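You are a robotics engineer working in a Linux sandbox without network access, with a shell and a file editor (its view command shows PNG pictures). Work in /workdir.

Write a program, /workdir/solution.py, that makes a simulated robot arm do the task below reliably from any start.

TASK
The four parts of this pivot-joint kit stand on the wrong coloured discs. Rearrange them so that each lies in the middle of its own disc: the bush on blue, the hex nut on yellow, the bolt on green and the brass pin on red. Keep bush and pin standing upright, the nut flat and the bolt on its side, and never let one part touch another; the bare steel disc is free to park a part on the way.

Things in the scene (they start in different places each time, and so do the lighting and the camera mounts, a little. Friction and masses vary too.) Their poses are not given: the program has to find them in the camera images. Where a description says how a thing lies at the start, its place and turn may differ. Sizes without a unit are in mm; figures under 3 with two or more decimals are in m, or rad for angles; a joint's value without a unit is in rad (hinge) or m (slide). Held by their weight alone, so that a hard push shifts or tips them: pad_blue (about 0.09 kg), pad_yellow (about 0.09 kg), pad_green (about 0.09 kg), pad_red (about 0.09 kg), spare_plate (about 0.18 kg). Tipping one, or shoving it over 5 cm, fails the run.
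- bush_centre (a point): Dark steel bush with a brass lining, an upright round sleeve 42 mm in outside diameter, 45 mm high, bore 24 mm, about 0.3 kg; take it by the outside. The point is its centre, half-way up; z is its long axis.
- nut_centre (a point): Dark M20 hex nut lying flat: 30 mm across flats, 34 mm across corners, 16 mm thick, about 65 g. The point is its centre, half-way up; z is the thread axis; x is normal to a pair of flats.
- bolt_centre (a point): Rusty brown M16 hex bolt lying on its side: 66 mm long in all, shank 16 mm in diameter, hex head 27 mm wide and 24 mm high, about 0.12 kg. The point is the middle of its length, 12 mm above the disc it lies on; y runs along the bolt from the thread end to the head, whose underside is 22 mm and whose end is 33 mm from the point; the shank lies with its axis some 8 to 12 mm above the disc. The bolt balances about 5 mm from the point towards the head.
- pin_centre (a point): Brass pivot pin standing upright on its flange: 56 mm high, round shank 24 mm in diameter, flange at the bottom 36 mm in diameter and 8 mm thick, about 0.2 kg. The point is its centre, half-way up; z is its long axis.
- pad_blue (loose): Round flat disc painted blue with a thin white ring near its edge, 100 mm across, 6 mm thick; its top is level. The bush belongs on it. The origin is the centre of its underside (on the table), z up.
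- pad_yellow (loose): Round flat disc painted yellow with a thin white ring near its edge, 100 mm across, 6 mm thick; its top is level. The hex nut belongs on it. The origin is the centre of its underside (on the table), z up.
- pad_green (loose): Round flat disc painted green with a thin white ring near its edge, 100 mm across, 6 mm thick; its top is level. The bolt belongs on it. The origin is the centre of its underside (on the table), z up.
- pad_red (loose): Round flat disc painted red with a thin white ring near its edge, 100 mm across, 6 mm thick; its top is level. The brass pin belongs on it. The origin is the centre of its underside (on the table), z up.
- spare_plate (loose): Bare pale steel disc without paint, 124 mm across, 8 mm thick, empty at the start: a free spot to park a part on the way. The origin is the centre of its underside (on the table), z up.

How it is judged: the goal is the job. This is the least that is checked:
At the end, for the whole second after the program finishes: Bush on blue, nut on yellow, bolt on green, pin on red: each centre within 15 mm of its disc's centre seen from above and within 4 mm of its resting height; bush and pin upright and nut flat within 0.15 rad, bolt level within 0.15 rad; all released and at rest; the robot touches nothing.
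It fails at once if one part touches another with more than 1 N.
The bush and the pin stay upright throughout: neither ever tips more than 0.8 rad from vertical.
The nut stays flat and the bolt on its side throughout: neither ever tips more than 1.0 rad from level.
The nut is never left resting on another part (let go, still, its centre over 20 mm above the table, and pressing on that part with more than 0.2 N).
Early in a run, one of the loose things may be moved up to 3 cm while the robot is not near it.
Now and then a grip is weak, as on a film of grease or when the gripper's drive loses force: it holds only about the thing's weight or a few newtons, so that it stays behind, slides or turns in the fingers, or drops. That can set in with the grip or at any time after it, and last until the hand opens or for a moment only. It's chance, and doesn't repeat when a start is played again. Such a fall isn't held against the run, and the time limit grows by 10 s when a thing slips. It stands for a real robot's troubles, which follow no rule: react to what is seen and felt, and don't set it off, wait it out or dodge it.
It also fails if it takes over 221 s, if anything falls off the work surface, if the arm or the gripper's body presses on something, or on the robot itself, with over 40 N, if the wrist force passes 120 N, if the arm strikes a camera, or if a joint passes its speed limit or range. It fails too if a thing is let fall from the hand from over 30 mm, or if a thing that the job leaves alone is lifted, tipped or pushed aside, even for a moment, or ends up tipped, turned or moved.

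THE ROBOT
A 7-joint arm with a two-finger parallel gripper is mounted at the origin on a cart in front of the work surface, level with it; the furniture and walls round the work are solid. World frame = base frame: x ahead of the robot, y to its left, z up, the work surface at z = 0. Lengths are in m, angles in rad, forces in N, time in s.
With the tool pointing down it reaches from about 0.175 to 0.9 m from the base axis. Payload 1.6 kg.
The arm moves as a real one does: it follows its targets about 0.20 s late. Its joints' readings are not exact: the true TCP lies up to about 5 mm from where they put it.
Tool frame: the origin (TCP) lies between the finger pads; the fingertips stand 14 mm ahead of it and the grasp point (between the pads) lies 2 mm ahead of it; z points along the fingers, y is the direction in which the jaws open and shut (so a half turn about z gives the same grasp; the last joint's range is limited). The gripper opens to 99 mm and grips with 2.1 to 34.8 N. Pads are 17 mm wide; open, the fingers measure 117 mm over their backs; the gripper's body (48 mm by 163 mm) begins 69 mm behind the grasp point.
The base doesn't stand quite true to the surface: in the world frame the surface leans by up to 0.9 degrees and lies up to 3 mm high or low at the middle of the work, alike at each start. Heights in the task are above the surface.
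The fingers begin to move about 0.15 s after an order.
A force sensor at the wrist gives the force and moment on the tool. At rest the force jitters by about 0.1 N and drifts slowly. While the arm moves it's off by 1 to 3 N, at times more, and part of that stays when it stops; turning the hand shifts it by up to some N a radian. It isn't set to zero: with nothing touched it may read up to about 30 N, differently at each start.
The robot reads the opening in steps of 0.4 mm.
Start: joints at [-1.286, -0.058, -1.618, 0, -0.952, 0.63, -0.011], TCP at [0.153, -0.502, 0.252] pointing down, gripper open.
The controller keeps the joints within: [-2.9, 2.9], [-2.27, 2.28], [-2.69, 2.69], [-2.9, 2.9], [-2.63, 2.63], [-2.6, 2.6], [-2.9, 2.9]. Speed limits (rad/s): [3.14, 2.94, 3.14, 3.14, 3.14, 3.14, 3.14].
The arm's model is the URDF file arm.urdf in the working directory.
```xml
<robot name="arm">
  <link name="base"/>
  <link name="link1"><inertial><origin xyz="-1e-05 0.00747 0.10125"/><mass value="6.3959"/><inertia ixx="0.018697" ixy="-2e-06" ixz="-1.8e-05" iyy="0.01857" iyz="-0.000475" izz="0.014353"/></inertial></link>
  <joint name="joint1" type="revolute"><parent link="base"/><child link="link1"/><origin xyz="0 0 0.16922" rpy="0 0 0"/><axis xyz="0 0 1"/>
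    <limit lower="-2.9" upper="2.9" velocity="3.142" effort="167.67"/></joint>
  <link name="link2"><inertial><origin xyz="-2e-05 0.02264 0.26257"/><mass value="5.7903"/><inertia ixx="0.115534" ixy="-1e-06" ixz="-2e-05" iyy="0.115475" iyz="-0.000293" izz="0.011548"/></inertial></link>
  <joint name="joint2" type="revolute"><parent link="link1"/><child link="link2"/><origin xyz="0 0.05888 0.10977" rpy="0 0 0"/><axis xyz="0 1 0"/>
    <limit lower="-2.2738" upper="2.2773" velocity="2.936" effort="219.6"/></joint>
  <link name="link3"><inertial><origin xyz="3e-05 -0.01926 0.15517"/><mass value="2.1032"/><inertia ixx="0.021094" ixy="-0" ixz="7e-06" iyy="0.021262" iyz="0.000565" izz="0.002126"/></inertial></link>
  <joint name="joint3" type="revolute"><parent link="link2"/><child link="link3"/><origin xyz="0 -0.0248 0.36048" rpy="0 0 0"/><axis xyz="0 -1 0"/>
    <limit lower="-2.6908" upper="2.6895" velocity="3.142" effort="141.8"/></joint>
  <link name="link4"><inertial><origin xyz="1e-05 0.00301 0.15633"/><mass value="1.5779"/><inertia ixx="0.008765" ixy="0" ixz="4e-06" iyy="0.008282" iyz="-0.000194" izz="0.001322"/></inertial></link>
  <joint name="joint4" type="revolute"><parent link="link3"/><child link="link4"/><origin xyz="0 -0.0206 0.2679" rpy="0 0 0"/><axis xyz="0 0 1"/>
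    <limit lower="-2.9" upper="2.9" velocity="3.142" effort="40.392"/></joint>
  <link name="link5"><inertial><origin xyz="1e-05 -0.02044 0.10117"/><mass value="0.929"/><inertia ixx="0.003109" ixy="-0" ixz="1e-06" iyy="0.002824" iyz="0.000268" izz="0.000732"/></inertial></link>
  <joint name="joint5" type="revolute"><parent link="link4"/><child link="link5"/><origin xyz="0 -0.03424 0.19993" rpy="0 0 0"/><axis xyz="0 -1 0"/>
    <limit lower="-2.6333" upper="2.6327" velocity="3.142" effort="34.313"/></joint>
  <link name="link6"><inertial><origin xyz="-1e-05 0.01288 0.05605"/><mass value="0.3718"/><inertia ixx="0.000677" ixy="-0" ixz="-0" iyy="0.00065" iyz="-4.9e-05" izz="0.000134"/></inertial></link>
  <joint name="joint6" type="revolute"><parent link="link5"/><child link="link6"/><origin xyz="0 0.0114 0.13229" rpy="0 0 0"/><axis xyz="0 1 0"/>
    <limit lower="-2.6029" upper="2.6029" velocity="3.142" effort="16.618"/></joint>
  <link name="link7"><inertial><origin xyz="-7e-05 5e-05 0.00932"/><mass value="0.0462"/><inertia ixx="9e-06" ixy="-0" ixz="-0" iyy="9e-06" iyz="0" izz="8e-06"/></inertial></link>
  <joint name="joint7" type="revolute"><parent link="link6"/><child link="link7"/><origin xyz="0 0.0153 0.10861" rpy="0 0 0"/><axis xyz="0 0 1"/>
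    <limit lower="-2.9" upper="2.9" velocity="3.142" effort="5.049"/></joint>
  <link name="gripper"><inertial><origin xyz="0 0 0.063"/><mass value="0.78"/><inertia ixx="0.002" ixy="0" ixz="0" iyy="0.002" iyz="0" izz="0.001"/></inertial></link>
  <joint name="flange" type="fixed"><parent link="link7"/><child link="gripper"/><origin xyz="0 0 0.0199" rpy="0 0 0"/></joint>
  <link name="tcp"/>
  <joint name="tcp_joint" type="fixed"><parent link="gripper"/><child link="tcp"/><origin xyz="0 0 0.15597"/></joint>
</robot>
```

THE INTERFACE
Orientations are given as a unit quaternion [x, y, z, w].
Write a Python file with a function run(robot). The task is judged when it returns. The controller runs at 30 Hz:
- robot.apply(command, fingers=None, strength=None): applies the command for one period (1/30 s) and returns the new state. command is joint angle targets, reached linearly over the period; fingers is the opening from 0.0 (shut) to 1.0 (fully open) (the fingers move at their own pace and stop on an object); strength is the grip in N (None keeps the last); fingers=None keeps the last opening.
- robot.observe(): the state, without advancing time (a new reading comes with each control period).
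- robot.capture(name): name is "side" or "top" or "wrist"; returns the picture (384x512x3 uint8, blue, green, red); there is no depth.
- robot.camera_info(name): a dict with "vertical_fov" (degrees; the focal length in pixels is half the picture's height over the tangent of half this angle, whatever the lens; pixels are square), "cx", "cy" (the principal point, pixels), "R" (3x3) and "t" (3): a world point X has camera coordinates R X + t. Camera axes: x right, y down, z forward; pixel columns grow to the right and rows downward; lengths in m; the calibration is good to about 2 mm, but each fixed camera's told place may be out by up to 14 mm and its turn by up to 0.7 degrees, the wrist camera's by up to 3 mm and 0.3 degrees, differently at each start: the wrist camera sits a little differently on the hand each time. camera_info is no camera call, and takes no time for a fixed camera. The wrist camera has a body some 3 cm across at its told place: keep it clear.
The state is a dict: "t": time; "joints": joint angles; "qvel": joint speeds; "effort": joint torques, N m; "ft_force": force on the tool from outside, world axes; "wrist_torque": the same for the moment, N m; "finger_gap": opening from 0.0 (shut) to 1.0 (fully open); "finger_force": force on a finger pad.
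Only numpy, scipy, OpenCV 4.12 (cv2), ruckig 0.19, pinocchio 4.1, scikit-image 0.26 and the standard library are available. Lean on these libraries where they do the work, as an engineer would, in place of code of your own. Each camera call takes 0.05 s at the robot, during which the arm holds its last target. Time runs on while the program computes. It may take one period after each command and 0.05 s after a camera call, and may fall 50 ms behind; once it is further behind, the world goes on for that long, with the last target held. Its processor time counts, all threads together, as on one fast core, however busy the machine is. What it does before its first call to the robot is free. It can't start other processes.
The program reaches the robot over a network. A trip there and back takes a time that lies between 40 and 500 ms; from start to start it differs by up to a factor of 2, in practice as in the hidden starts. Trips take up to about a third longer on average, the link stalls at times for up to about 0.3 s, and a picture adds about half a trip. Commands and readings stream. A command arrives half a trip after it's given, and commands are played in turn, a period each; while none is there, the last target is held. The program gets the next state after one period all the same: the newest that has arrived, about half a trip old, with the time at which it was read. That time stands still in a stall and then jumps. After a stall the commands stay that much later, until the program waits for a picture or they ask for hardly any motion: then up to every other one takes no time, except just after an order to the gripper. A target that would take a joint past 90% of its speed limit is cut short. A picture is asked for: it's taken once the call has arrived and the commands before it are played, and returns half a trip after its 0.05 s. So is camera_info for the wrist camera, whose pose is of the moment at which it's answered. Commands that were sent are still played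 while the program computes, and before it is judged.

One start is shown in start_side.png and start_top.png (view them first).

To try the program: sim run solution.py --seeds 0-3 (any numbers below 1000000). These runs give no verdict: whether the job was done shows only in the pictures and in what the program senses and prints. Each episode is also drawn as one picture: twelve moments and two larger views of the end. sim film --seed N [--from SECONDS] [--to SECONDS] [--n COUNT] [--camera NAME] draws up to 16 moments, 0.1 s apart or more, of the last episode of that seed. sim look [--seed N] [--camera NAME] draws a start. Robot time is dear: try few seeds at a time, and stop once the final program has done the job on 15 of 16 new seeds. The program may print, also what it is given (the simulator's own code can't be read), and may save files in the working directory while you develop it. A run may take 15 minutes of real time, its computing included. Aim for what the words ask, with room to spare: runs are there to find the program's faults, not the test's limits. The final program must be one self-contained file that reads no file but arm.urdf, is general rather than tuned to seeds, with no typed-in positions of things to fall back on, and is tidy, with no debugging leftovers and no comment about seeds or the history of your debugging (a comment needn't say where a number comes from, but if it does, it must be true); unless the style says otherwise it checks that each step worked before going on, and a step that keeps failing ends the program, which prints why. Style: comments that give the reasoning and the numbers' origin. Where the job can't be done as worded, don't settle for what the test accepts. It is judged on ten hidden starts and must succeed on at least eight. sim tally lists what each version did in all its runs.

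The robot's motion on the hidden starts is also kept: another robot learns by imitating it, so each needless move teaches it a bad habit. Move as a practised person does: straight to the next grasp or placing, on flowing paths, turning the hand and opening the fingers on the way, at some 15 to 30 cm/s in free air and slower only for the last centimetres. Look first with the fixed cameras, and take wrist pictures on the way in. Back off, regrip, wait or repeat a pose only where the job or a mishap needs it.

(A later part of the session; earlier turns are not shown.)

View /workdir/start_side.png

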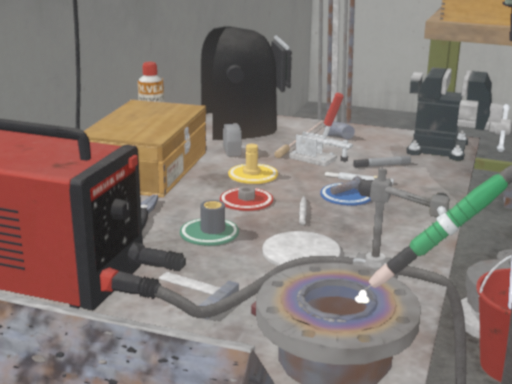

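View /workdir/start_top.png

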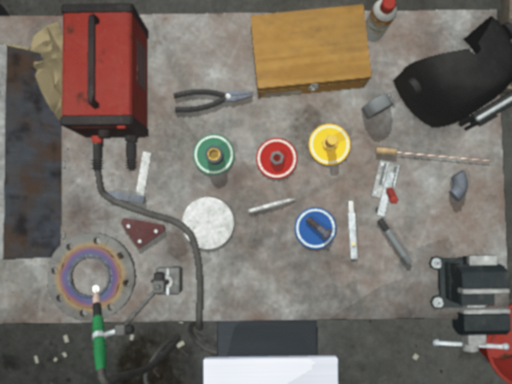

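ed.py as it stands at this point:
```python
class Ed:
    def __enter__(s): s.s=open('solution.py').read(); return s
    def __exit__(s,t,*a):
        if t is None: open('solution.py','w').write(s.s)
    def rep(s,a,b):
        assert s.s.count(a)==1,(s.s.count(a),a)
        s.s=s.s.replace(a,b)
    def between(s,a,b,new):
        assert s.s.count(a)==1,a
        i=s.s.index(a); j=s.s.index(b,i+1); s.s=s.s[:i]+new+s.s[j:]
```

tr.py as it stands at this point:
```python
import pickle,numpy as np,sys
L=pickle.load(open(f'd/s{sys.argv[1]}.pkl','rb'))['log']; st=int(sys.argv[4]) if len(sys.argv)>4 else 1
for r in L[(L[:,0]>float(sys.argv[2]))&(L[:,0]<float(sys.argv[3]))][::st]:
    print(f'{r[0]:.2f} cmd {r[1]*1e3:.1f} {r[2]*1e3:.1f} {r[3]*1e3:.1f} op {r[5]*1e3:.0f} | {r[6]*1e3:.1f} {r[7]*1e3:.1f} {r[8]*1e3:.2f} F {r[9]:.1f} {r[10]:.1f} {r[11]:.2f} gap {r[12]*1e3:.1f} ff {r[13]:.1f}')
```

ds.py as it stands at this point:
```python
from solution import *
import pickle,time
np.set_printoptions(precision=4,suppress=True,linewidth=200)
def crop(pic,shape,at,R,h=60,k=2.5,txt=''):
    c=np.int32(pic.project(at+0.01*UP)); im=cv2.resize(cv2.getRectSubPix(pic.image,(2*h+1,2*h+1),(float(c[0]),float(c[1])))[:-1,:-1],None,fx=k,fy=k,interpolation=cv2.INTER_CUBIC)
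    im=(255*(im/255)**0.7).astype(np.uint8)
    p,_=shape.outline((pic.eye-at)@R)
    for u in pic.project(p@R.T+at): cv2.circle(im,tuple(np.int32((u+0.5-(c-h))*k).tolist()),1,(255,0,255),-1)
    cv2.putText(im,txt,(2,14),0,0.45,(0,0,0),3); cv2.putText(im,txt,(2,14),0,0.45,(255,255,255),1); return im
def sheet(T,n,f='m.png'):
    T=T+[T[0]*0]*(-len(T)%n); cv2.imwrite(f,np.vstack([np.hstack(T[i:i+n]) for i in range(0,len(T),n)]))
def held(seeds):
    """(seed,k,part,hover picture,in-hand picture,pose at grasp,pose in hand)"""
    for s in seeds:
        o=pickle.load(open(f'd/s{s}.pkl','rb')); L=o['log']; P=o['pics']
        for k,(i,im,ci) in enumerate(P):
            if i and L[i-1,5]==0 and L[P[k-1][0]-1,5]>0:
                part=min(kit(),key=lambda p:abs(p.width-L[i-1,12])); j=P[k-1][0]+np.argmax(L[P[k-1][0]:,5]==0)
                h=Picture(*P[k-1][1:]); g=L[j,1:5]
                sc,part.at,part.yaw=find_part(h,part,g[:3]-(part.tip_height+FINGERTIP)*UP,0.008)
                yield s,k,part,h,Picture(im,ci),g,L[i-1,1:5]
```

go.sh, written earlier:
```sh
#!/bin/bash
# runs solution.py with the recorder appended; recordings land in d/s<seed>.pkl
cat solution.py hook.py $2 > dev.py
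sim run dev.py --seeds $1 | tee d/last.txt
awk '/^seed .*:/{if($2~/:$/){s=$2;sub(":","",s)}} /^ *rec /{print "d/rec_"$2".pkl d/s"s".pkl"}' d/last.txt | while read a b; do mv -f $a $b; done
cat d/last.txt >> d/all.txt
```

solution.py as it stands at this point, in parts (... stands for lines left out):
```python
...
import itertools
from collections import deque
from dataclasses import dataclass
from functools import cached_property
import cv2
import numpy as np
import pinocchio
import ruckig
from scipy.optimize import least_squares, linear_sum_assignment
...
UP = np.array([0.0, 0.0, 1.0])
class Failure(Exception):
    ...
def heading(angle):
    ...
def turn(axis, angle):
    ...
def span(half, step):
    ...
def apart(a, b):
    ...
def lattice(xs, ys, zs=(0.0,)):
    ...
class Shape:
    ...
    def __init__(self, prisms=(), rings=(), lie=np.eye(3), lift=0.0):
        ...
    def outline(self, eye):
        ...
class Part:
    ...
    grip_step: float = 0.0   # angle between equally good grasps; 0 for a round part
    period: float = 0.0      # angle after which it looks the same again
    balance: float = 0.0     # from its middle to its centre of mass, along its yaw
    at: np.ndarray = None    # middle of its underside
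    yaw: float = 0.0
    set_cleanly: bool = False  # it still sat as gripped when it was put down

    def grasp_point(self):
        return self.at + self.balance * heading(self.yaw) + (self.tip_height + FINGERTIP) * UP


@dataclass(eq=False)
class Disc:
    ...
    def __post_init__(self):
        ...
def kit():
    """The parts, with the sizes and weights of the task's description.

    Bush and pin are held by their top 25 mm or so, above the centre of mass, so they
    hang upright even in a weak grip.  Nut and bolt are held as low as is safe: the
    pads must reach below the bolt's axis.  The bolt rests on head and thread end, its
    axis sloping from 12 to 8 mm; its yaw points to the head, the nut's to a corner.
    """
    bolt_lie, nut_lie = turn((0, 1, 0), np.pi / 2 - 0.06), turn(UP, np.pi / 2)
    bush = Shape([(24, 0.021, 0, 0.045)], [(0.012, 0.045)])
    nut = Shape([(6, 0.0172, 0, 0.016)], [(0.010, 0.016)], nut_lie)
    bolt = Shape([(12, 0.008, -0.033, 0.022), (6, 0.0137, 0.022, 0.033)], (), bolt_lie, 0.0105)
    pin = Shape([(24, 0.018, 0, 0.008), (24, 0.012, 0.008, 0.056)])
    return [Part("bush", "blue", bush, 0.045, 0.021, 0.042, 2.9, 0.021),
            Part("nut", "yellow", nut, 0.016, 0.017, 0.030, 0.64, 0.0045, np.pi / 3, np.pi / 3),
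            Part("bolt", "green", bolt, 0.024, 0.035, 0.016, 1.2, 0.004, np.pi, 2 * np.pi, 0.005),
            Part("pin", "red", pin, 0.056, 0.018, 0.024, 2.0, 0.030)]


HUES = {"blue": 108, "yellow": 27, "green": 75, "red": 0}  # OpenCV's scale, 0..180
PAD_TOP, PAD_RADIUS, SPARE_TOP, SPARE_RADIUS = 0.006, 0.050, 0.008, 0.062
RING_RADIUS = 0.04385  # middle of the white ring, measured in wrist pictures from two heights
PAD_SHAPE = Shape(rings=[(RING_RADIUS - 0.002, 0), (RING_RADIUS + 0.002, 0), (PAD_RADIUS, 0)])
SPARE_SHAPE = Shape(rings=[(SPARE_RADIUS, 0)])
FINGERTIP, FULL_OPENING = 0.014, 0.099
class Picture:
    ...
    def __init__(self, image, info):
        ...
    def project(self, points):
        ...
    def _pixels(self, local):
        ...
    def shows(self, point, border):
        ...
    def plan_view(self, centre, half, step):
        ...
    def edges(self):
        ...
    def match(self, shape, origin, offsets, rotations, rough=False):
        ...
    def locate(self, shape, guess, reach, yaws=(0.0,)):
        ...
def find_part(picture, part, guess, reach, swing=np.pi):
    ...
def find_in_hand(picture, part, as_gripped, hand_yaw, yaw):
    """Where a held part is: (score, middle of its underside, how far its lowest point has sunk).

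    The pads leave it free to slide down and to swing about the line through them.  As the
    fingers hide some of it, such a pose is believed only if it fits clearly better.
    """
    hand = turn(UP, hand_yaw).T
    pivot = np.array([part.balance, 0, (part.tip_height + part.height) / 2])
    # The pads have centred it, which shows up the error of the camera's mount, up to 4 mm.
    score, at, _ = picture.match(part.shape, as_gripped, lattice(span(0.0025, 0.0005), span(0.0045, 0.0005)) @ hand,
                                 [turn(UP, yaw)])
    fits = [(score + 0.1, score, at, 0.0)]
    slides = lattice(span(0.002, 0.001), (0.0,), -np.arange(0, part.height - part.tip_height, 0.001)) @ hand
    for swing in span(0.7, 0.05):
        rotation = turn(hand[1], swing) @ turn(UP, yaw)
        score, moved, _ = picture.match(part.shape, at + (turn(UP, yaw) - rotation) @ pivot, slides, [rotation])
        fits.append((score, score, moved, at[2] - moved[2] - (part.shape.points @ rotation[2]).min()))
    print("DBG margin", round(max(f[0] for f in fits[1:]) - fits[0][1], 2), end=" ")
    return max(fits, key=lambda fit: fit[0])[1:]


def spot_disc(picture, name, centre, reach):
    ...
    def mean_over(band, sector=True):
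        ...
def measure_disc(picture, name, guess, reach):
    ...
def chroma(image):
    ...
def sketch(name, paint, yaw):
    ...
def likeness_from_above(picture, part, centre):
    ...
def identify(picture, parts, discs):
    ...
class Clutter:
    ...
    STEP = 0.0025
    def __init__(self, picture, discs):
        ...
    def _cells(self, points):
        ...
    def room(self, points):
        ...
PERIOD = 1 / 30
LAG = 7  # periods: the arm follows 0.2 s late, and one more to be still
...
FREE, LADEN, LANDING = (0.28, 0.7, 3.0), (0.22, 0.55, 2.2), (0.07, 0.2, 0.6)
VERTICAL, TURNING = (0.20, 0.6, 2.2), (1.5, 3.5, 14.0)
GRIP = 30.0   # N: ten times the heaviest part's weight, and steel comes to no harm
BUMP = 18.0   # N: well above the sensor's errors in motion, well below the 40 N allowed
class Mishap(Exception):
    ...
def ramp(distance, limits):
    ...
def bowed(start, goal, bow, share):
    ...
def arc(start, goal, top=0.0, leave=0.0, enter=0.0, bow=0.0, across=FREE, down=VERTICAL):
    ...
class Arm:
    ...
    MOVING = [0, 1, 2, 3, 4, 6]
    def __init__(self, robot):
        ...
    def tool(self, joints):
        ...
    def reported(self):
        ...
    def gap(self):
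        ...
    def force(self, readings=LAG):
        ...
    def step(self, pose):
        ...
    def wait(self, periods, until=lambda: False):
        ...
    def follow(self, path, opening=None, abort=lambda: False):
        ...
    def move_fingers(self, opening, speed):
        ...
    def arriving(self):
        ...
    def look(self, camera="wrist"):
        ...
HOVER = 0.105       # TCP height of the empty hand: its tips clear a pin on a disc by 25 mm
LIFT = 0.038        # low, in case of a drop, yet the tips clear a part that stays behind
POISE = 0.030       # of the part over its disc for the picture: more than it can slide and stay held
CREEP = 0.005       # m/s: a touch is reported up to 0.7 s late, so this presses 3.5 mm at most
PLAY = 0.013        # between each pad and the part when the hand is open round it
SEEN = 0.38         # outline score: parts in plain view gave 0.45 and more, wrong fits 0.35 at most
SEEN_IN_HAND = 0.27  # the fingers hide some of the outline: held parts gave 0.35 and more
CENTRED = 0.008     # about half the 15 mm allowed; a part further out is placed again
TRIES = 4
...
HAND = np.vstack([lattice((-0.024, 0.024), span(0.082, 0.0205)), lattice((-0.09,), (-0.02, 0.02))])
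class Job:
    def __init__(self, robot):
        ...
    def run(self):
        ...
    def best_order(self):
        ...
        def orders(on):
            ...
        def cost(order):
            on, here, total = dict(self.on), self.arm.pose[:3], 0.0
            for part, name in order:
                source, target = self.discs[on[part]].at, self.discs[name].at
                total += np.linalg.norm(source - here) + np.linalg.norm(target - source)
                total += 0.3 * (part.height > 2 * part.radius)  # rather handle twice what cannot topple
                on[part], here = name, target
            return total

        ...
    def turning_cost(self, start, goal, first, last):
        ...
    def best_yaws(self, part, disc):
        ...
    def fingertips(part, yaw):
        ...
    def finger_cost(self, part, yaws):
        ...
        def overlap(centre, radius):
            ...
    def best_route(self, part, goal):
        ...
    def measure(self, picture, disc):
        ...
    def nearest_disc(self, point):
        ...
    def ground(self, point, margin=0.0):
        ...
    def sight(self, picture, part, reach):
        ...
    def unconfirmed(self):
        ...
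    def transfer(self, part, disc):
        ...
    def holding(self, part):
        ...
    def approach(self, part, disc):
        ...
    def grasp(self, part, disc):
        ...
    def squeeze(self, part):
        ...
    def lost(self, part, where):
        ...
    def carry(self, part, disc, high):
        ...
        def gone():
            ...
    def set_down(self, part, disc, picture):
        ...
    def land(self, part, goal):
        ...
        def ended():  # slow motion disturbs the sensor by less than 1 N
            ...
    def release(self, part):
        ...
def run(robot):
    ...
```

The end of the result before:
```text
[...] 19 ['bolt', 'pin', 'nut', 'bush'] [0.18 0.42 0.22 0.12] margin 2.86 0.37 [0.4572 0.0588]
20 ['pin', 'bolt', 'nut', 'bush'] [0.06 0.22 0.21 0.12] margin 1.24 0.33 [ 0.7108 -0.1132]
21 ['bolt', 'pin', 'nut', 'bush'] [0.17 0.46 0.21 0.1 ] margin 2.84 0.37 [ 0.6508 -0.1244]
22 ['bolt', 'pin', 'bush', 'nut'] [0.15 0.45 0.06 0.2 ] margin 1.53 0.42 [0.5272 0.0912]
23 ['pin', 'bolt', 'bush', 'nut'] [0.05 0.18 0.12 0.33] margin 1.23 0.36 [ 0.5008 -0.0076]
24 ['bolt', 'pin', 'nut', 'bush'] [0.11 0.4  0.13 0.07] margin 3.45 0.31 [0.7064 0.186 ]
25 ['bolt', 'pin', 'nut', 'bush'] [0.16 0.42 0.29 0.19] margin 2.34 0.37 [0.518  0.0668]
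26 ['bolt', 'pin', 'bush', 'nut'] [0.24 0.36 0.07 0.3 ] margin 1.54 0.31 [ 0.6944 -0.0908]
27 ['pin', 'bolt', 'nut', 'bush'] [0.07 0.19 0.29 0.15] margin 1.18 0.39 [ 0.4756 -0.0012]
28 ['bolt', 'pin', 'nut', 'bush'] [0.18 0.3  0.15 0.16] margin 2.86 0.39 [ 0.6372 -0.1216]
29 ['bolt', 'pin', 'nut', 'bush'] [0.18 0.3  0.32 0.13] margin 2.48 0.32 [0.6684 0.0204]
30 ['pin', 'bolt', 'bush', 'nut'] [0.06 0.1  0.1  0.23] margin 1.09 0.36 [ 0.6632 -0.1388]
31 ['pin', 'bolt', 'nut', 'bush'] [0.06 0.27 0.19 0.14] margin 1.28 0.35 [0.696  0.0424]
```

```bash
cd /workdir; python - <<'E'
from ed import Ed
with Ed() as e:
    e.rep("[(0.012, 0.045)])","[(0.0145, 0.045)])")
    e.rep("[(0.010, 0.016)]","[(0.0094, 0.016)]")
    e.rep("Shape([(12, 0.008, -0.033, 0.022), (6, 0.0137, 0.022, 0.033)]","Shape([(12, 0.0078, -0.0325, 0.023), (6, 0.0135, 0.023, 0.032)]")
    e.rep('''the nut's to a corner.
''','''the nut's to a corner.
    The bush's lining, the nut's bore and the bolt's chamfers were fitted to wrist pictures.
''')
    e.rep('''    score, at, _ = picture.match(part.shape, as_gripped, lattice(span(0.0025, 0.0005), span(0.0045, 0.0005)) @ hand,
                                 [turn(UP, yaw)])
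''','''    near = lattice(span(0.0025, 0.0005), span(0.0045, 0.0005), (-0.002, -0.001, 0.0)) @ hand
    score, at, _ = picture.match(part.shape, as_gripped, near, [turn(UP, yaw)])
''')
    e.rep('''        fits.append((score, score, moved, at[2] - moved[2] - (part.shape.points @ rotation[2]).min()))
''','''        sag = at[2] - moved[2] - (part.shape.points @ rotation[2]).min()
        # Let go askew, a tall part rights itself over its foot, a flat one under the pads.
        fits.append((score, score, moved if part.tall else at, sag))
''')
    e.rep('''    def grasp_point(self):''','''    @property
    def tall(self):
        return self.height > 2 * self.radius

    def grasp_point(self):''')
    e.rep("0.3 * (part.height > 2 * part.radius)","0.3 * part.tall")
E
OMP_NUM_THREADS=1 python t6.py | grep DBG | awk '{print $3,$6,$9,$10,$11,$16}' | paste - - - -; ./go.sh 4,5,10,12
```

```text
0.01 0.11 nut 0.45 0.0 0.004	0.0 0.01 bolt 0.48 0.0 0.0	0.0 0.17 nut 0.53 0.0 0.004	0.0 0.33 pin 0.59 0.0 0.013
-0.0 0.43 bush 0.74 0.0 0.013	0.0 0.36 pin 0.61 0.0 0.016	-0.0 0.13 nut 0.5 0.0 0.004	0.0 0.39 pin 0.66 0.0 0.014
0.0 0.43 bush 0.68 0.0 0.015	0.0 -0.0 bolt 0.44 0.0 0.0	0.0 0.18 nut 0.56 0.0 0.005	0.02 0.17 nut 0.56 0.0 0.0048
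-0.0 0.41 pin 0.69 0.0 0.015	-0.0 0.36 bush 0.68 0.0 0.014	-0.0 0.13 bolt 0.46 0.0 0.0028	-0.0 0.08 nut 0.6 0.0 0.0
0.0 0.09 bolt 0.57 0.0 0.0	0.0 0.38 bush 0.66 0.0 0.014	0.0 0.12 bolt 0.52 0.0 0.0038	0.0 0.21 nut 0.49 0.0 0.005
0.0 0.22 pin 0.5 0.0 0.015	0.0 0.25 nut 0.54 0.0 0.006	0.0 0.16 nut 0.58 0.0 0.004	0.0 0.32 pin 0.63 0.0 0.017
-0.0 0.1 nut 0.58 0.0 0.0	0.02 0.14 bolt 0.43 0.0 0.0048	-0.0 0.02 bush 0.69 0.0 0.0	0.02 0.06 bolt 0.44 0.0 0.0
0.03 0.02 bolt 0.3 0.0 0.0	0.02 0.01 bolt 0.3 0.0 0.0	0.03 0.15 bolt 0.46 0.0 0.0058	0.04 0.05 bolt 0.45 0.0 0.0
seed 4: ran (61.63 s, 0.77 s of it while the program computed)
  peaks (forces smoothed over 0.04 s; joint_speed as a share of its limit): {'wrist_N': 8.47, 'joint_speed': 0.45}
  printed:
    rec e74d43
    DBG sight nut 0.67 [ 0.0028 -0.004   0.    ] 0.02 red [ 4.958e-01 -3.640e-02 -4.000e-04] [ 0.0109 -0.0039 -0.0064]
    DBG grasp 6.2 0.0294 30.0 [ 0.499 -0.04   0.018  2.114]
    DBG margin 0.0 DBG inhand 0.59 [0.0005 0.0005 0.    ] sag 0.0 spare [ 0.0037 -0.0007  0.0018]
    DBG touch 10.97 -0.09
    nut set on spare at 11.2 s
    DBG sight pin 0.66 [-0.002 -0.004  0.   ] 0.0 yellow [0.6448 0.0622 0.0016] [ 0.0111 -0.0004 -0.0044]
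    DBG grasp 15.4 0.0236 30.0 [0.643 0.058 0.046 2.114]
    DBG margin -0.0 DBG inhand 0.62 [ 0.0005  0.0005 -0.002 ] sag 0.0 red [ 0.0002 -0.0007  0.0014]
    DBG touch 19.46 0.93
    pin set on red at 19.7 s
    DBG sight nut 0.63 [ 0.002  -0.0012  0.    ] 0.02 spare [ 0.659  -0.1546  0.0037] [ 0.0153 -0.0029 -0.0043]
    DBG grasp 23.9 0.0294 30.0 [ 0.661 -0.156  0.022  2.114]
    DBG margin -0.0 DBG inhand 0.57 [ 0.0005  0.0005 -0.001 ] sag 0.0 yellow [ 0.0001 -0.0001  0.0007]
    DBG touch 28.1 1.38
    nut set on yellow at 28.4 s
    DBG sight bolt 0.64 [ 0.0016 -0.004   0.    ] 3.89 blue [4.467e-01 1.067e-01 1.000e-04] [ 0.0086 -0.0028 -0.0059]
    DBG grasp 33.1 0.0149 30.0 [0.445 0.099 0.018 3.887]
    DBG margin 0.03 DBG inhand 0.42 [0. 0. 0.] sag 0.0 spare [ 0.0006  0.     -0.0001]
    DBG touch 38.11 0.79
    bolt set on spare at 38.4 s
    DBG sight bush 0.73 [-0.0036  0.0008  0.    ] 0.0 green [0.6667 0.2045 0.002 ] [ 0.0122  0.0038 -0.004 ]
    DBG grasp 43.2 0.0416 30.0 [0.663 0.205 0.037 3.625]
    DBG margin -0.0 DBG inhand 0.69 [ 0.001   0.0005 -0.001 ] sag 0.0 blue [ 0.0004 -0.0003  0.0009]
    DBG touch 47.53 0.96
    bush set on blue at 47.8 s
    DBG sight bolt 0.62 [ 0.0008 -0.0008  0.    ] 3.89 spare [ 0.6595 -0.1544  0.0033] [ 0.0159 -0.0026 -0.0047]
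    DBG grasp 52.6 0.0149 30.0 [ 0.657 -0.159  0.021  3.887]
    DBG margin 0.02 DBG inhand 0.47 [0.0005 0.001  0.    ] sag 0.0 green [ 0.0001 -0.0001  0.0001]
    DBG touch 57.76 1.42
    bolt set on green at 58.1 s
    DBG top bush 0.9 0.06
    bush is seen 2.0 mm from the middle of blue
    nut is seen 1.1 mm from the middle of yellow
    bolt is seen 1.3 mm from the middle of green
    DBG top pin 0.94 0.13
    pin is seen 0.0 mm from the middle of red
    Done: each part is in the middle of its own disc.
seed 5: ran (68.2 s, 1.43 s of it while the program computed)
  peaks (forces smoothed over 0.04 s; joint_speed as a share of its limit): {'wrist_N': 6.83, 'joint_speed': 0.52}
  printed:
    rec 55149a
    DBG sight nut 0.66 [-0.0044 -0.0036  0.    ] -0.35 green [ 0.493  -0.0398  0.0009] [ 0.002   0.0012 -0.0051]
    DBG grasp 6.2 0.0294 30.0 [ 0.489 -0.043  0.019  1.744]
    DBG margin 0.01 DBG inhand 0.55 [0.0005 0.001  0.    ] sag 0.0 spare [-0.0036  0.0026  0.0015]
    DBG touch 11.21 1.08
    nut set on spare at 11.5 s
    DBG sight bolt 0.7 [0.0028 0.0024 0.    ] 6.04 yellow [0.507  0.089  0.0012] [ 0.0012  0.0011 -0.0048]
    DBG grasp 16.0 0.0149 30.0 [0.515 0.09  0.019 2.9  ]
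    bolt at 17.2 s: it slipped from the fingers
    DBG sight bolt 0.69 [0.0003 0.0012 0.    ] 6.04 yellow [0.5076 0.0895 0.002 ] [ 0.0019  0.0017 -0.004 ]
    DBG grasp 21.4 0.0149 30.0 [0.513 0.09  0.02  2.9  ]
    DBG margin 0.02 DBG inhand 0.53 [-0.     0.001  0.   ] sag 0.0 green [ 0.0024 -0.0002  0.001 ]
    DBG touch 25.24 1.21
    bolt set on green at 25.6 s
    DBG sight nut 0.53 [ 0.0004 -0.0004  0.    ] -0.33 spare [0.6377 0.221  0.0047] [-0.0013  0.0039 -0.0033]
    DBG grasp 30.2 0.0294 30.0 [0.638 0.221 0.023 1.764]
    DBG margin 0.03 DBG inhand 0.54 [ 0.0005  0.001  -0.001 ] sag 0.0 yellow [-0.0023 -0.0009  0.0007]
    DBG touch 34.56 0.6
    nut set on yellow at 34.8 s
    DBG sight bush 0.76 [-0.002  -0.0048  0.    ] 0.0 red [0.6543 0.0661 0.0023] [ 0.0009  0.0027 -0.0037]
    DBG grasp 38.7 0.0416 30.0 [0.652 0.061 0.037 1.764]
    DBG margin -0.01 DBG inhand 0.7 [-0.     0.001  0.   ] sag 0.0 spare [-0.0001  0.0005  0.0006]
    DBG touch 42.84 0.93
    bush set on spare at 43.1 s
    DBG sight pin 0.71 [-0.0048 -0.0028  0.    ] 0.0 blue [ 0.6726 -0.1649  0.0024] [ 0.0044  0.0001 -0.0036]
    DBG grasp 48.1 0.0236 30.0 [ 0.668 -0.168  0.046  1.503]
    DBG margin -0.0 DBG inhand 0.67 [-0.     0.001  0.   ] sag 0.0 red [-0.0007  0.0007  0.0006]
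    DBG touch 52.43 1.36
    pin set on red at 52.7 s
    DBG sight bush 0.72 [0.0004 0.0008 0.    ] -0.26 spare [0.6371 0.2216 0.0051] [-0.0018  0.0046 -0.0029]
    DBG grasp 56.8 0.0416 30.1 [0.638 0.222 0.04  1.503]
    DBG margin -0.0 DBG inhand 0.72 [ 0.0005  0.001  -0.001 ] sag 0.0 blue [ 0.0004 -0.     -0.0001]
    DBG touch 62.11 1.88
    bush set on blue at 62.4 s
    bush is seen 1.8 mm from the middle of blue
    DBG top nut 0.94 0.15
    nut is seen 2.0 mm from the middle of yellow
    DBG top bolt 0.72 0.71
    DBG top pin 0.92 0.2
    pin is seen 4.0 mm from the middle of red
    DBG sight bolt 0.64 [ 0.0008 -0.0004  0.    ] 6.04 green [ 0.4947 -0.0393  0.001 ] [ 0.0038  0.0016 -0.005 ]
    Done: each part is in the middle of its own disc.
seed 10: stopped at 33.92 s: the arm or the gripper's body pressed on something with over 40 N (gripper body/arm wrist3 on inverter_source_c0) (33.92 s, 0.54 s of it while the program computed)
  peaks (forces smoothed over 0.04 s; joint_speed as a share of its limit): {'wrist_N': 42.09, 'joint_speed': 0.28}
  printed:
    rec 38acf2
    DBG sight nut 0.66 [ 0.0016 -0.0016  0.    ] 0.3 red [ 0.6919 -0.085   0.0014] [ 0.0061  0.0042 -0.0046]
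    DBG grasp 7.1 0.0294 30.0 [ 0.694 -0.087  0.02   2.394]
    DBG margin -0.0 DBG inhand 0.54 [ 0.0005 -0.0015  0.    ] sag 0.0 spare [-0.0004 -0.0019  0.0015]
    DBG touch 12.76 -0.08
    nut set on spare at 13.0 s
    DBG sight pin 0.64 [ 0.004  -0.0004  0.    ] 0.0 yellow [0.6445 0.0703 0.0017] [ 0.0007  0.0003 -0.0043]
    DBG grasp 17.7 0.0236 30.0 [0.649 0.07  0.046 2.394]
    DBG margin 0.0 DBG inhand 0.61 [ 0.0005 -0.0015  0.    ] sag 0.0 red [ 0.     -0.0007  0.0009]
    DBG touch 22.18 0.82
    pin set on red at 22.4 s
    DBG sight nut 0.58 [0.002 0.    0.   ] 0.26 spare [0.439  0.027  0.0039] [ 0.0016 -0.0011 -0.0041]
    DBG grasp 27.4 0.0294 30.0 [0.441 0.027 0.022 2.354]
    DBG margin 0.0 DBG inhand 0.54 [ 0.     -0.0015 -0.001 ] sag 0.0 yellow [ 0.0002 -0.0002  0.0007]
    DBG touch 31.85 2.33
    nut set on yellow at 32.1 s
seed 12: ran (67.61 s, 0.74 s of it while the program computed)
  peaks (forces smoothed over 0.04 s; joint_speed as a share of its limit): {'wrist_N': 14.91, 'joint_speed': 0.36}
  printed:
    rec 966d86
    DBG sight bolt 0.64 [-0.0044 -0.0012  0.    ] 1.05 blue [ 0.4364 -0.0998  0.0039] [-0.0003 -0.0103 -0.0021]
    DBG grasp 6.3 0.0149 30.0 [ 0.434 -0.097  0.022  1.047]
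    DBG margin 0.0 DBG inhand 0.46 [0.0005 0.     0.    ] sag 0.0 spare [0.002  0.003  0.0018]
    DBG touch 10.86 1.07
    bolt set on spare at 11.2 s
    DBG sight bush 0.74 [-0.006   0.0024  0.    ] 0.0 green [0.6304 0.2358 0.0061] [-0.0018 -0.0091  0.0001]
    DBG grasp 16.1 0.0416 30.0 [0.624 0.238 0.041 1.047]
    DBG margin -0.0 DBG inhand 0.72 [ 0.0005  0.0005 -0.002 ] sag 0.0 blue [-0.     -0.0005  0.0005]
    DBG touch 21.32 1.41
    bush set on blue at 21.6 s
    DBG sight bolt 0.62 [ 0.0004 -0.0008  0.    ] 1.05 spare [ 0.6637 -0.1174  0.007 ] [ 0.0015 -0.0071 -0.001 ]
    DBG grasp 26.2 0.0149 30.1 [ 0.667 -0.114  0.025  1.047]
    DBG margin 0.02 DBG inhand 0.47 [0. 0. 0.] sag 0.0 green [ 0.0001 -0.0002  0.0002]
    DBG touch 31.52 0.79
    bolt set on green at 31.8 s
    DBG sight nut 0.69 [-0.0016 -0.0028  0.    ] 0.34 red [0.4594 0.1234 0.0055] [-0.0013 -0.0075 -0.0005]
    DBG grasp 36.5 0.0294 30.0 [0.458 0.121 0.024 1.387]
    DBG margin 0.06 DBG inhand 0.52 [ 0.     0.    -0.002] sag 0.0 spare [ 0.0006 -0.0005  0.0008]
    DBG touch 41.33 3.9
    nut set on spare at 41.6 s
    DBG sight pin 0.66 [0.006  0.0012 0.    ] 0.0 yellow [0.6902 0.0496 0.0061] [-0.0005 -0.0058  0.0001]
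    DBG grasp 46.4 0.0236 30.0 [0.696 0.051 0.05  2.173]
    DBG margin 0.0 DBG inhand 0.67 [-0.001 -0.     0.   ] sag 0.0 red [ 0.0002  0.0003 -0.0001]
    DBG touch 51.18 0.97
    pin set on red at 51.5 s
    DBG sight nut 0.64 [ 0.002  -0.0008  0.    ] 0.32 spare [ 0.6648 -0.1175  0.007 ] [ 0.0025 -0.0073 -0.001 ]
    DBG grasp 56.4 0.0294 17.4 [ 0.667 -0.118  0.025  2.414]
    DBG margin -0.0 DBG inhand 0.6 [0.0005 0.0005 0.    ] sag 0.0 yellow [ 0.0003 -0.0001  0.0005]
    DBG touch 60.99 0.56
    nut set on yellow at 61.2 s
    DBG top bush 0.89 0.05
    bush is seen 2.0 mm from the middle of blue
    nut is seen 0.9 mm from the middle of yellow
    DBG top bolt 0.71 0.15
    bolt is seen 4.5 mm from the middle of green
    DBG top pin 0.66 0.53
    DBG sight pin 0.7 [0.0004 0.0008 0.    ] 0.0 red [0.4596 0.1237 0.0054] [-0.0011 -0.0072 -0.0006]
    Done: each part is in the middle of its own disc.
seed 4 drawn, picture: /workdir/pics/film_11_4.png
seed 5 drawn, picture: /workdir/pics/film_11_5.png
seed 10 drawn, picture: /workdir/pics/film_11_10.png
seed 12 drawn, picture: /workdir/pics/film_11_12.png
4 run
```

```bash
cd /workdir; ls d/s10.pkl; python -c "
import pickle,numpy as np
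np.set_printoptions(precision=3,suppress=True,linewidth=200)
L=pickle.load(open('d/s10.pkl','rb'))['log']; print(L[-40::4,:12]); print(L[-1])"; sim film --seed 10 --from 32.8 --to 33.92 --n 4 --camera wrist;  sim film --seed 10 --from 32.8 --to 33.92 --n 4 --camera side
```

View /workdir/pics/film_11_10.png

```text
d/s10.pkl
[[32.433  0.644  0.069  0.035  2.354  0.056  0.644  0.069  0.022  1.999  8.169  5.524]
 [32.575  0.644  0.071  0.053  2.365  0.056  0.644  0.069  0.022  1.742  8.263  5.589]
 [32.683  0.646  0.082  0.074  2.417  0.056  0.643  0.069  0.022  2.12   8.498  5.312]
 [32.85   0.649  0.105  0.092  2.527  0.056  0.642  0.069  0.026  2.557  8.571  3.746]
 [32.975  0.655  0.138  0.102  2.686  0.056  0.643  0.069  0.036  2.246  7.095  5.197]
 [33.108  0.661  0.175  0.105  2.86   0.056  0.645  0.07   0.048  0.997  9.115  4.907]
 [33.242  0.666  0.208  0.105  3.018  0.056  0.644  0.076  0.062  0.402  8.345  5.064]
 [33.392  0.67   0.23   0.105  3.129  0.055  0.649  0.095  0.084  1.443  9.273  5.475]
 [33.525  0.671  0.241  0.105  3.181  0.055  0.654  0.122  0.099  1.861  8.484  6.168]
 [33.658  0.672  0.244  0.105  3.192  0.055  0.66   0.157  0.106  0.16   8.048  8.506]]
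[33.75   0.672  0.244  0.105  3.192  0.055  0.663  0.18   0.107  2.513  8.559  7.217  0.056  0.     0.34   0.519 -1.258  0.    -0.735  0.63   0.29  -0.032 -0.113  0.168]
picture: /workdir/pics/part_0_10.png
picture: /workdir/pics/part_1_10.png
```

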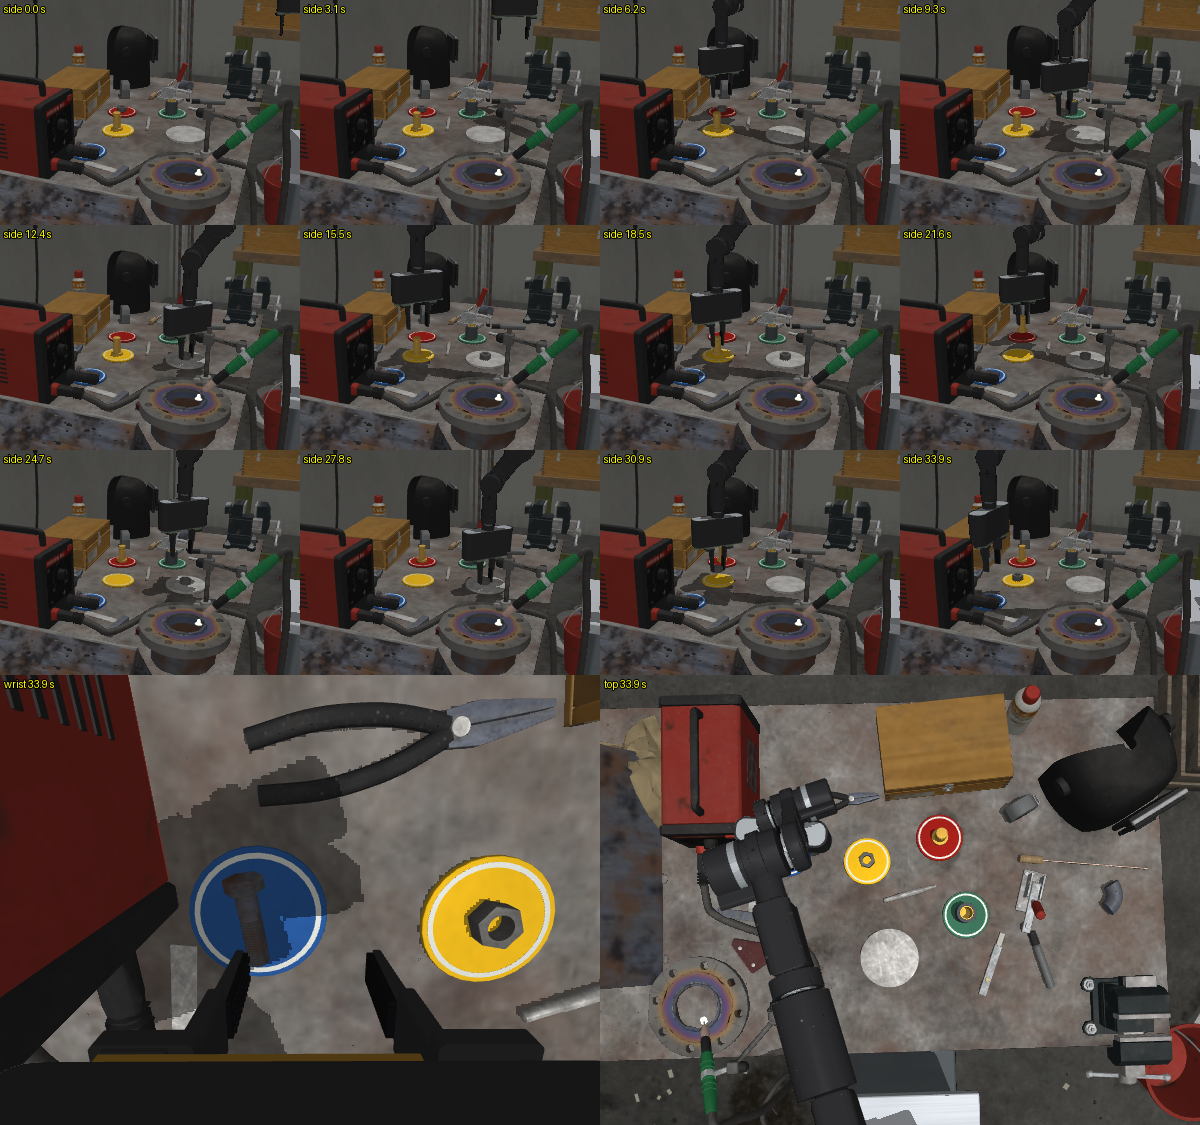

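```bash
cd /workdir; python tr.py 12 41.0 42.3; echo; python tr.py 5 16.0 17.4 2; cat > t7.py <<'E'
from ds import *
P=pickle.load(open('d/probe.pkl','rb')); top,side=Picture(*P['top']),Picture(*P['side'])
im=cv2.resize(side.image,None,fx=2,fy=2,interpolation=cv2.INTER_CUBIC); tp=top.image.copy()
for px in [(132,170),(400,208),(385,112),(193,250),(165,222),(265,92),(148,132),(262,183),(352,245),(145,175)]:
    d=np.r_[(np.array(px)-top.centre)/top.focal,1]@top.R; cv2.circle(tp,px,2,(255,0,255),-1)
    for z in np.arange(0,0.21 if px==(148,132) else 0.121,0.02):
        u=side.project(top.eye+d*(z-top.eye[2])/d[2]); cv2.circle(im,tuple(np.int32(u*2).tolist()),2,(255,0,255) if z else (255,255,0),-1)
T=[]
for s in [10,12,4,5]:
    o=pickle.load(open(f'd/s{s}.pkl','rb')); pic=Picture(*o['pics'][0][1:]); D=[Disc(n,*[spot_disc(pic,n,np.array([.58,.03,0]),0.42)[1]]*2) for n in [*HUES,'spare']]
    C=Clutter(pic,D); v,_=pic.plan_view(np.mean([d.at for d in D],0),0.45,0.0025); v[cv2.Canny(np.uint8(C.distance>0)*255,1,2)>0]=(0,255,0); T.append(cv2.resize(v[::-1,::-1],(384,384)))
cv2.imwrite('m.png',np.vstack([np.hstack([im,np.vstack([tp,tp*0])]),np.hstack(T)]))
E
python t7.py
```

View /workdir/m.png

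```text
41.03 cmd 664.3 -117.9 25.3 op 0 | 664.2 -117.9 39.63 F 2.6 8.5 -1.95 gap 29.0 ff 30.0
41.07 cmd 664.3 -117.9 25.2 op 0 | 664.2 -117.9 37.98 F 2.3 8.6 -2.03 gap 29.0 ff 30.0
41.10 cmd 664.3 -117.9 25.2 op 0 | 664.2 -117.9 36.38 F 2.2 8.2 -2.36 gap 29.0 ff 30.0
41.13 cmd 664.3 -117.9 25.2 op 0 | 664.1 -117.9 34.83 F 1.8 7.6 -2.18 gap 29.0 ff 30.0
41.16 cmd 664.3 -117.9 25.2 op 0 | 664.1 -117.9 33.72 F 2.2 8.0 -2.11 gap 29.0 ff 30.0
41.19 cmd 664.3 -117.9 25.2 op 0 | 664.1 -117.9 32.33 F 2.3 7.4 -2.59 gap 29.0 ff 30.0
41.23 cmd 664.3 -117.9 25.2 op 0 | 664.1 -117.9 31.04 F 1.7 7.1 -2.20 gap 29.0 ff 30.0
41.27 cmd 664.3 -117.9 25.2 op 0 | 664.0 -117.9 29.62 F 1.9 7.5 -2.41 gap 29.0 ff 30.0
41.29 cmd 664.3 -117.9 25.2 op 0 | 664.1 -117.8 29.13 F -0.6 9.6 12.19 gap 29.0 ff 30.1
41.33 cmd 664.3 -117.9 29.1 op 0 | 664.3 -117.9 29.12 F -1.2 9.1 12.98 gap 29.0 ff 30.1
41.38 cmd 664.3 -117.9 29.1 op 32 | 664.9 -118.0 29.17 F 0.1 8.8 7.67 gap 29.0 ff 30.1
41.40 cmd 664.3 -117.9 29.1 op 35 | 665.2 -118.0 29.16 F -0.0 9.1 9.17 gap 29.0 ff 30.1
41.44 cmd 664.3 -117.9 29.1 op 38 | 665.5 -118.1 29.11 F -0.9 8.9 12.33 gap 29.0 ff 30.1
41.47 cmd 664.3 -117.9 29.1 op 41 | 665.7 -118.1 29.10 F -0.5 8.4 12.29 gap 29.0 ff 30.1
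41.49 cmd 664.3 -117.9 29.1 op 44 | 665.8 -118.1 29.10 F -0.9 8.2 12.18 gap 29.0 ff 30.1
41.53 cmd 664.3 -117.9 29.1 op 47 | 666.0 -118.2 29.09 F -0.8 8.4 12.67 gap 29.0 ff 30.1
41.57 cmd 664.3 -117.9 29.1 op 50 | 666.1 -118.2 29.09 F -0.8 8.8 12.80 gap 29.0 ff 30.1
41.60 cmd 664.3 -117.9 29.1 op 53 | 666.2 -118.2 29.09 F -0.9 8.7 13.25 gap 29.0 ff 30.1
41.63 cmd 664.3 -117.9 29.1 op 56 | 666.2 -118.2 29.09 F -1.1 8.9 13.15 gap 29.0 ff 30.1
41.67 cmd 664.3 -117.9 29.1 op 56 | 666.3 -118.2 29.09 F -0.9 8.5 12.85 gap 29.0 ff 30.1
41.70 cmd 664.3 -117.9 29.2 op 56 | 666.2 -118.2 29.09 F -0.7 8.8 13.05 gap 29.0 ff 30.1
41.74 cmd 664.3 -117.9 29.5 op 56 | 666.2 -118.2 29.13 F 0.5 7.8 8.65 gap 29.0 ff 30.1
41.77 cmd 664.3 -117.9 29.9 op 56 | 666.2 -118.2 29.17 F 1.5 7.5 6.14 gap 29.0 ff 30.1
41.78 cmd 664.3 -117.9 30.7 op 56 | 666.2 -118.3 29.20 F 1.9 7.5 4.44 gap 29.0 ff 30.0
41.83 cmd 664.3 -117.9 31.8 op 56 | 665.7 -118.2 29.01 F 2.3 7.8 -1.83 gap 31.0 ff 0.0
41.86 cmd 664.3 -117.9 33.4 op 56 | 665.2 -118.1 28.90 F 2.6 8.1 -1.43 gap 32.6 ff 0.0
41.89 cmd 664.3 -117.9 35.5 op 56 | 664.8 -118.0 28.76 F 2.5 7.7 -2.13 gap 35.3 ff 0.0
41.93 cmd 664.3 -117.9 38.1 op 56 | 664.4 -117.9 28.67 F 2.3 7.7 -1.93 gap 38.9 ff 0.0
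41.97 cmd 664.3 -117.8 41.3 op 56 | 664.3 -117.9 28.65 F 2.5 7.9 -1.68 gap 42.0 ff 0.0
42.00 cmd 664.3 -117.5 44.9 op 56 | 664.2 -117.9 28.63 F 1.9 7.9 -1.63 gap 44.7 ff 0.0
42.04 cmd 664.5 -116.8 48.9 op 56 | 664.1 -117.9 28.61 F 1.9 7.9 -2.07 gap 48.7 ff 0.0
42.07 cmd 664.6 -115.8 53.2 op 56 | 664.1 -117.9 28.60 F 2.0 7.9 -1.91 gap 50.6 ff 0.0
42.09 cmd 664.9 -114.2 57.7 op 56 | 664.1 -117.9 28.59 F 2.4 8.0 -2.01 gap 53.0 ff 0.0
42.12 cmd 665.2 -112.1 62.3 op 56 | 664.0 -117.9 28.57 F 2.1 8.2 -2.05 gap 54.6 ff 0.0
42.17 cmd 665.7 -109.2 67.1 op 56 | 663.8 -117.8 28.55 F 2.0 8.2 -2.05 gap 55.3 ff 0.0
42.20 cmd 666.3 -105.6 71.8 op 56 | 663.6 -117.8 28.61 F 1.7 7.8 -1.74 gap 55.7 ff 0.0
42.23 cmd 667.1 -101.3 76.5 op 56 | 663.4 -117.7 28.87 F 1.7 7.8 -1.84 gap 55.7 ff 0.0
42.27 cmd 667.9 -96.2 81.0 op 56 | 663.2 -117.7 29.43 F 1.6 7.6 -2.21 gap 55.7 ff 0.0

16.02 cmd 514.7 90.2 19.2 op 0 | 514.9 90.2 19.48 F -0.7 -9.2 0.37 gap 14.9 ff 30.0
16.07 cmd 514.7 90.2 19.6 op 0 | 514.9 90.2 19.48 F -0.6 -8.9 0.37 gap 14.9 ff 30.0
16.15 cmd 514.7 90.2 20.8 op 0 | 514.9 90.2 19.47 F -0.7 -9.0 -0.06 gap 15.3 ff 16.9
16.22 cmd 514.7 90.2 23.6 op 0 | 514.9 90.2 19.42 F -0.4 -8.8 -0.55 gap 15.3 ff 8.5
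16.27 cmd 514.7 90.2 28.1 op 0 | 514.8 90.2 19.36 F -0.4 -8.9 -0.54 gap 15.3 ff 8.2
16.35 cmd 514.7 90.2 33.6 op 0 | 514.8 90.2 19.30 F -0.5 -8.7 -0.33 gap 15.3 ff 8.2
16.43 cmd 514.7 90.2 39.6 op 0 | 514.8 90.2 19.27 F -0.2 -8.7 -0.52 gap 15.3 ff 8.2
16.49 cmd 514.7 90.2 45.4 op 0 | 514.8 90.2 19.26 F -0.3 -8.4 -0.57 gap 15.3 ff 8.2
16.56 cmd 514.6 89.8 50.4 op 0 | 514.8 90.2 19.26 F -0.1 -8.7 -0.71 gap 15.3 ff 8.2
16.62 cmd 514.4 88.5 54.1 op 0 | 514.4 90.1 19.34 F -0.2 -8.6 -2.51 gap 15.3 ff 8.2
16.69 cmd 513.9 85.6 56.1 op 0 | 513.2 89.9 20.34 F -0.6 -8.5 -2.55 gap 15.3 ff 8.2
16.75 cmd 513.1 80.6 56.8 op 0 | 513.0 89.9 22.76 F -1.0 -8.6 -2.47 gap 15.3 ff 8.2
16.82 cmd 511.8 73.1 56.9 op 0 | 513.4 90.0 27.99 F -1.7 -10.0 0.78 gap 14.5 ff 8.1
16.89 cmd 510.2 63.4 56.9 op 0 | 514.7 90.0 34.41 F 0.1 -8.8 -1.14 gap 7.1 ff 0.1
16.96 cmd 508.4 52.4 56.9 op 0 | 515.3 90.1 40.63 F -0.1 -8.3 -0.37 gap 1.6 ff 0.0
17.02 cmd 506.8 43.1 56.9 op 0 | 515.3 90.0 45.31 F -0.1 -7.5 0.40 gap 0.4 ff 0.0
17.09 cmd 505.7 36.5 56.9 op 0 | 515.1 89.2 50.29 F 0.2 -8.2 -0.24 gap 0.4 ff 0.0
17.16 cmd 505.1 32.8 56.9 op 0 | 514.9 87.4 53.43 F 0.8 -8.7 -0.58 gap 0.4 ff 0.0
17.23 cmd 505.0 32.0 56.9 op 0 | 514.4 83.9 55.46 F 0.2 -8.7 -1.02 gap 0.4 ff 0.0
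17.28 cmd 505.0 32.1 57.0 op 8 | 513.8 79.2 56.40 F -0.0 -8.4 0.25 gap 0.4 ff 0.0
17.35 cmd 505.2 33.1 57.7 op 16 | 512.3 71.8 56.60 F -0.4 -8.8 0.17 gap 0.4 ff 0.0
```

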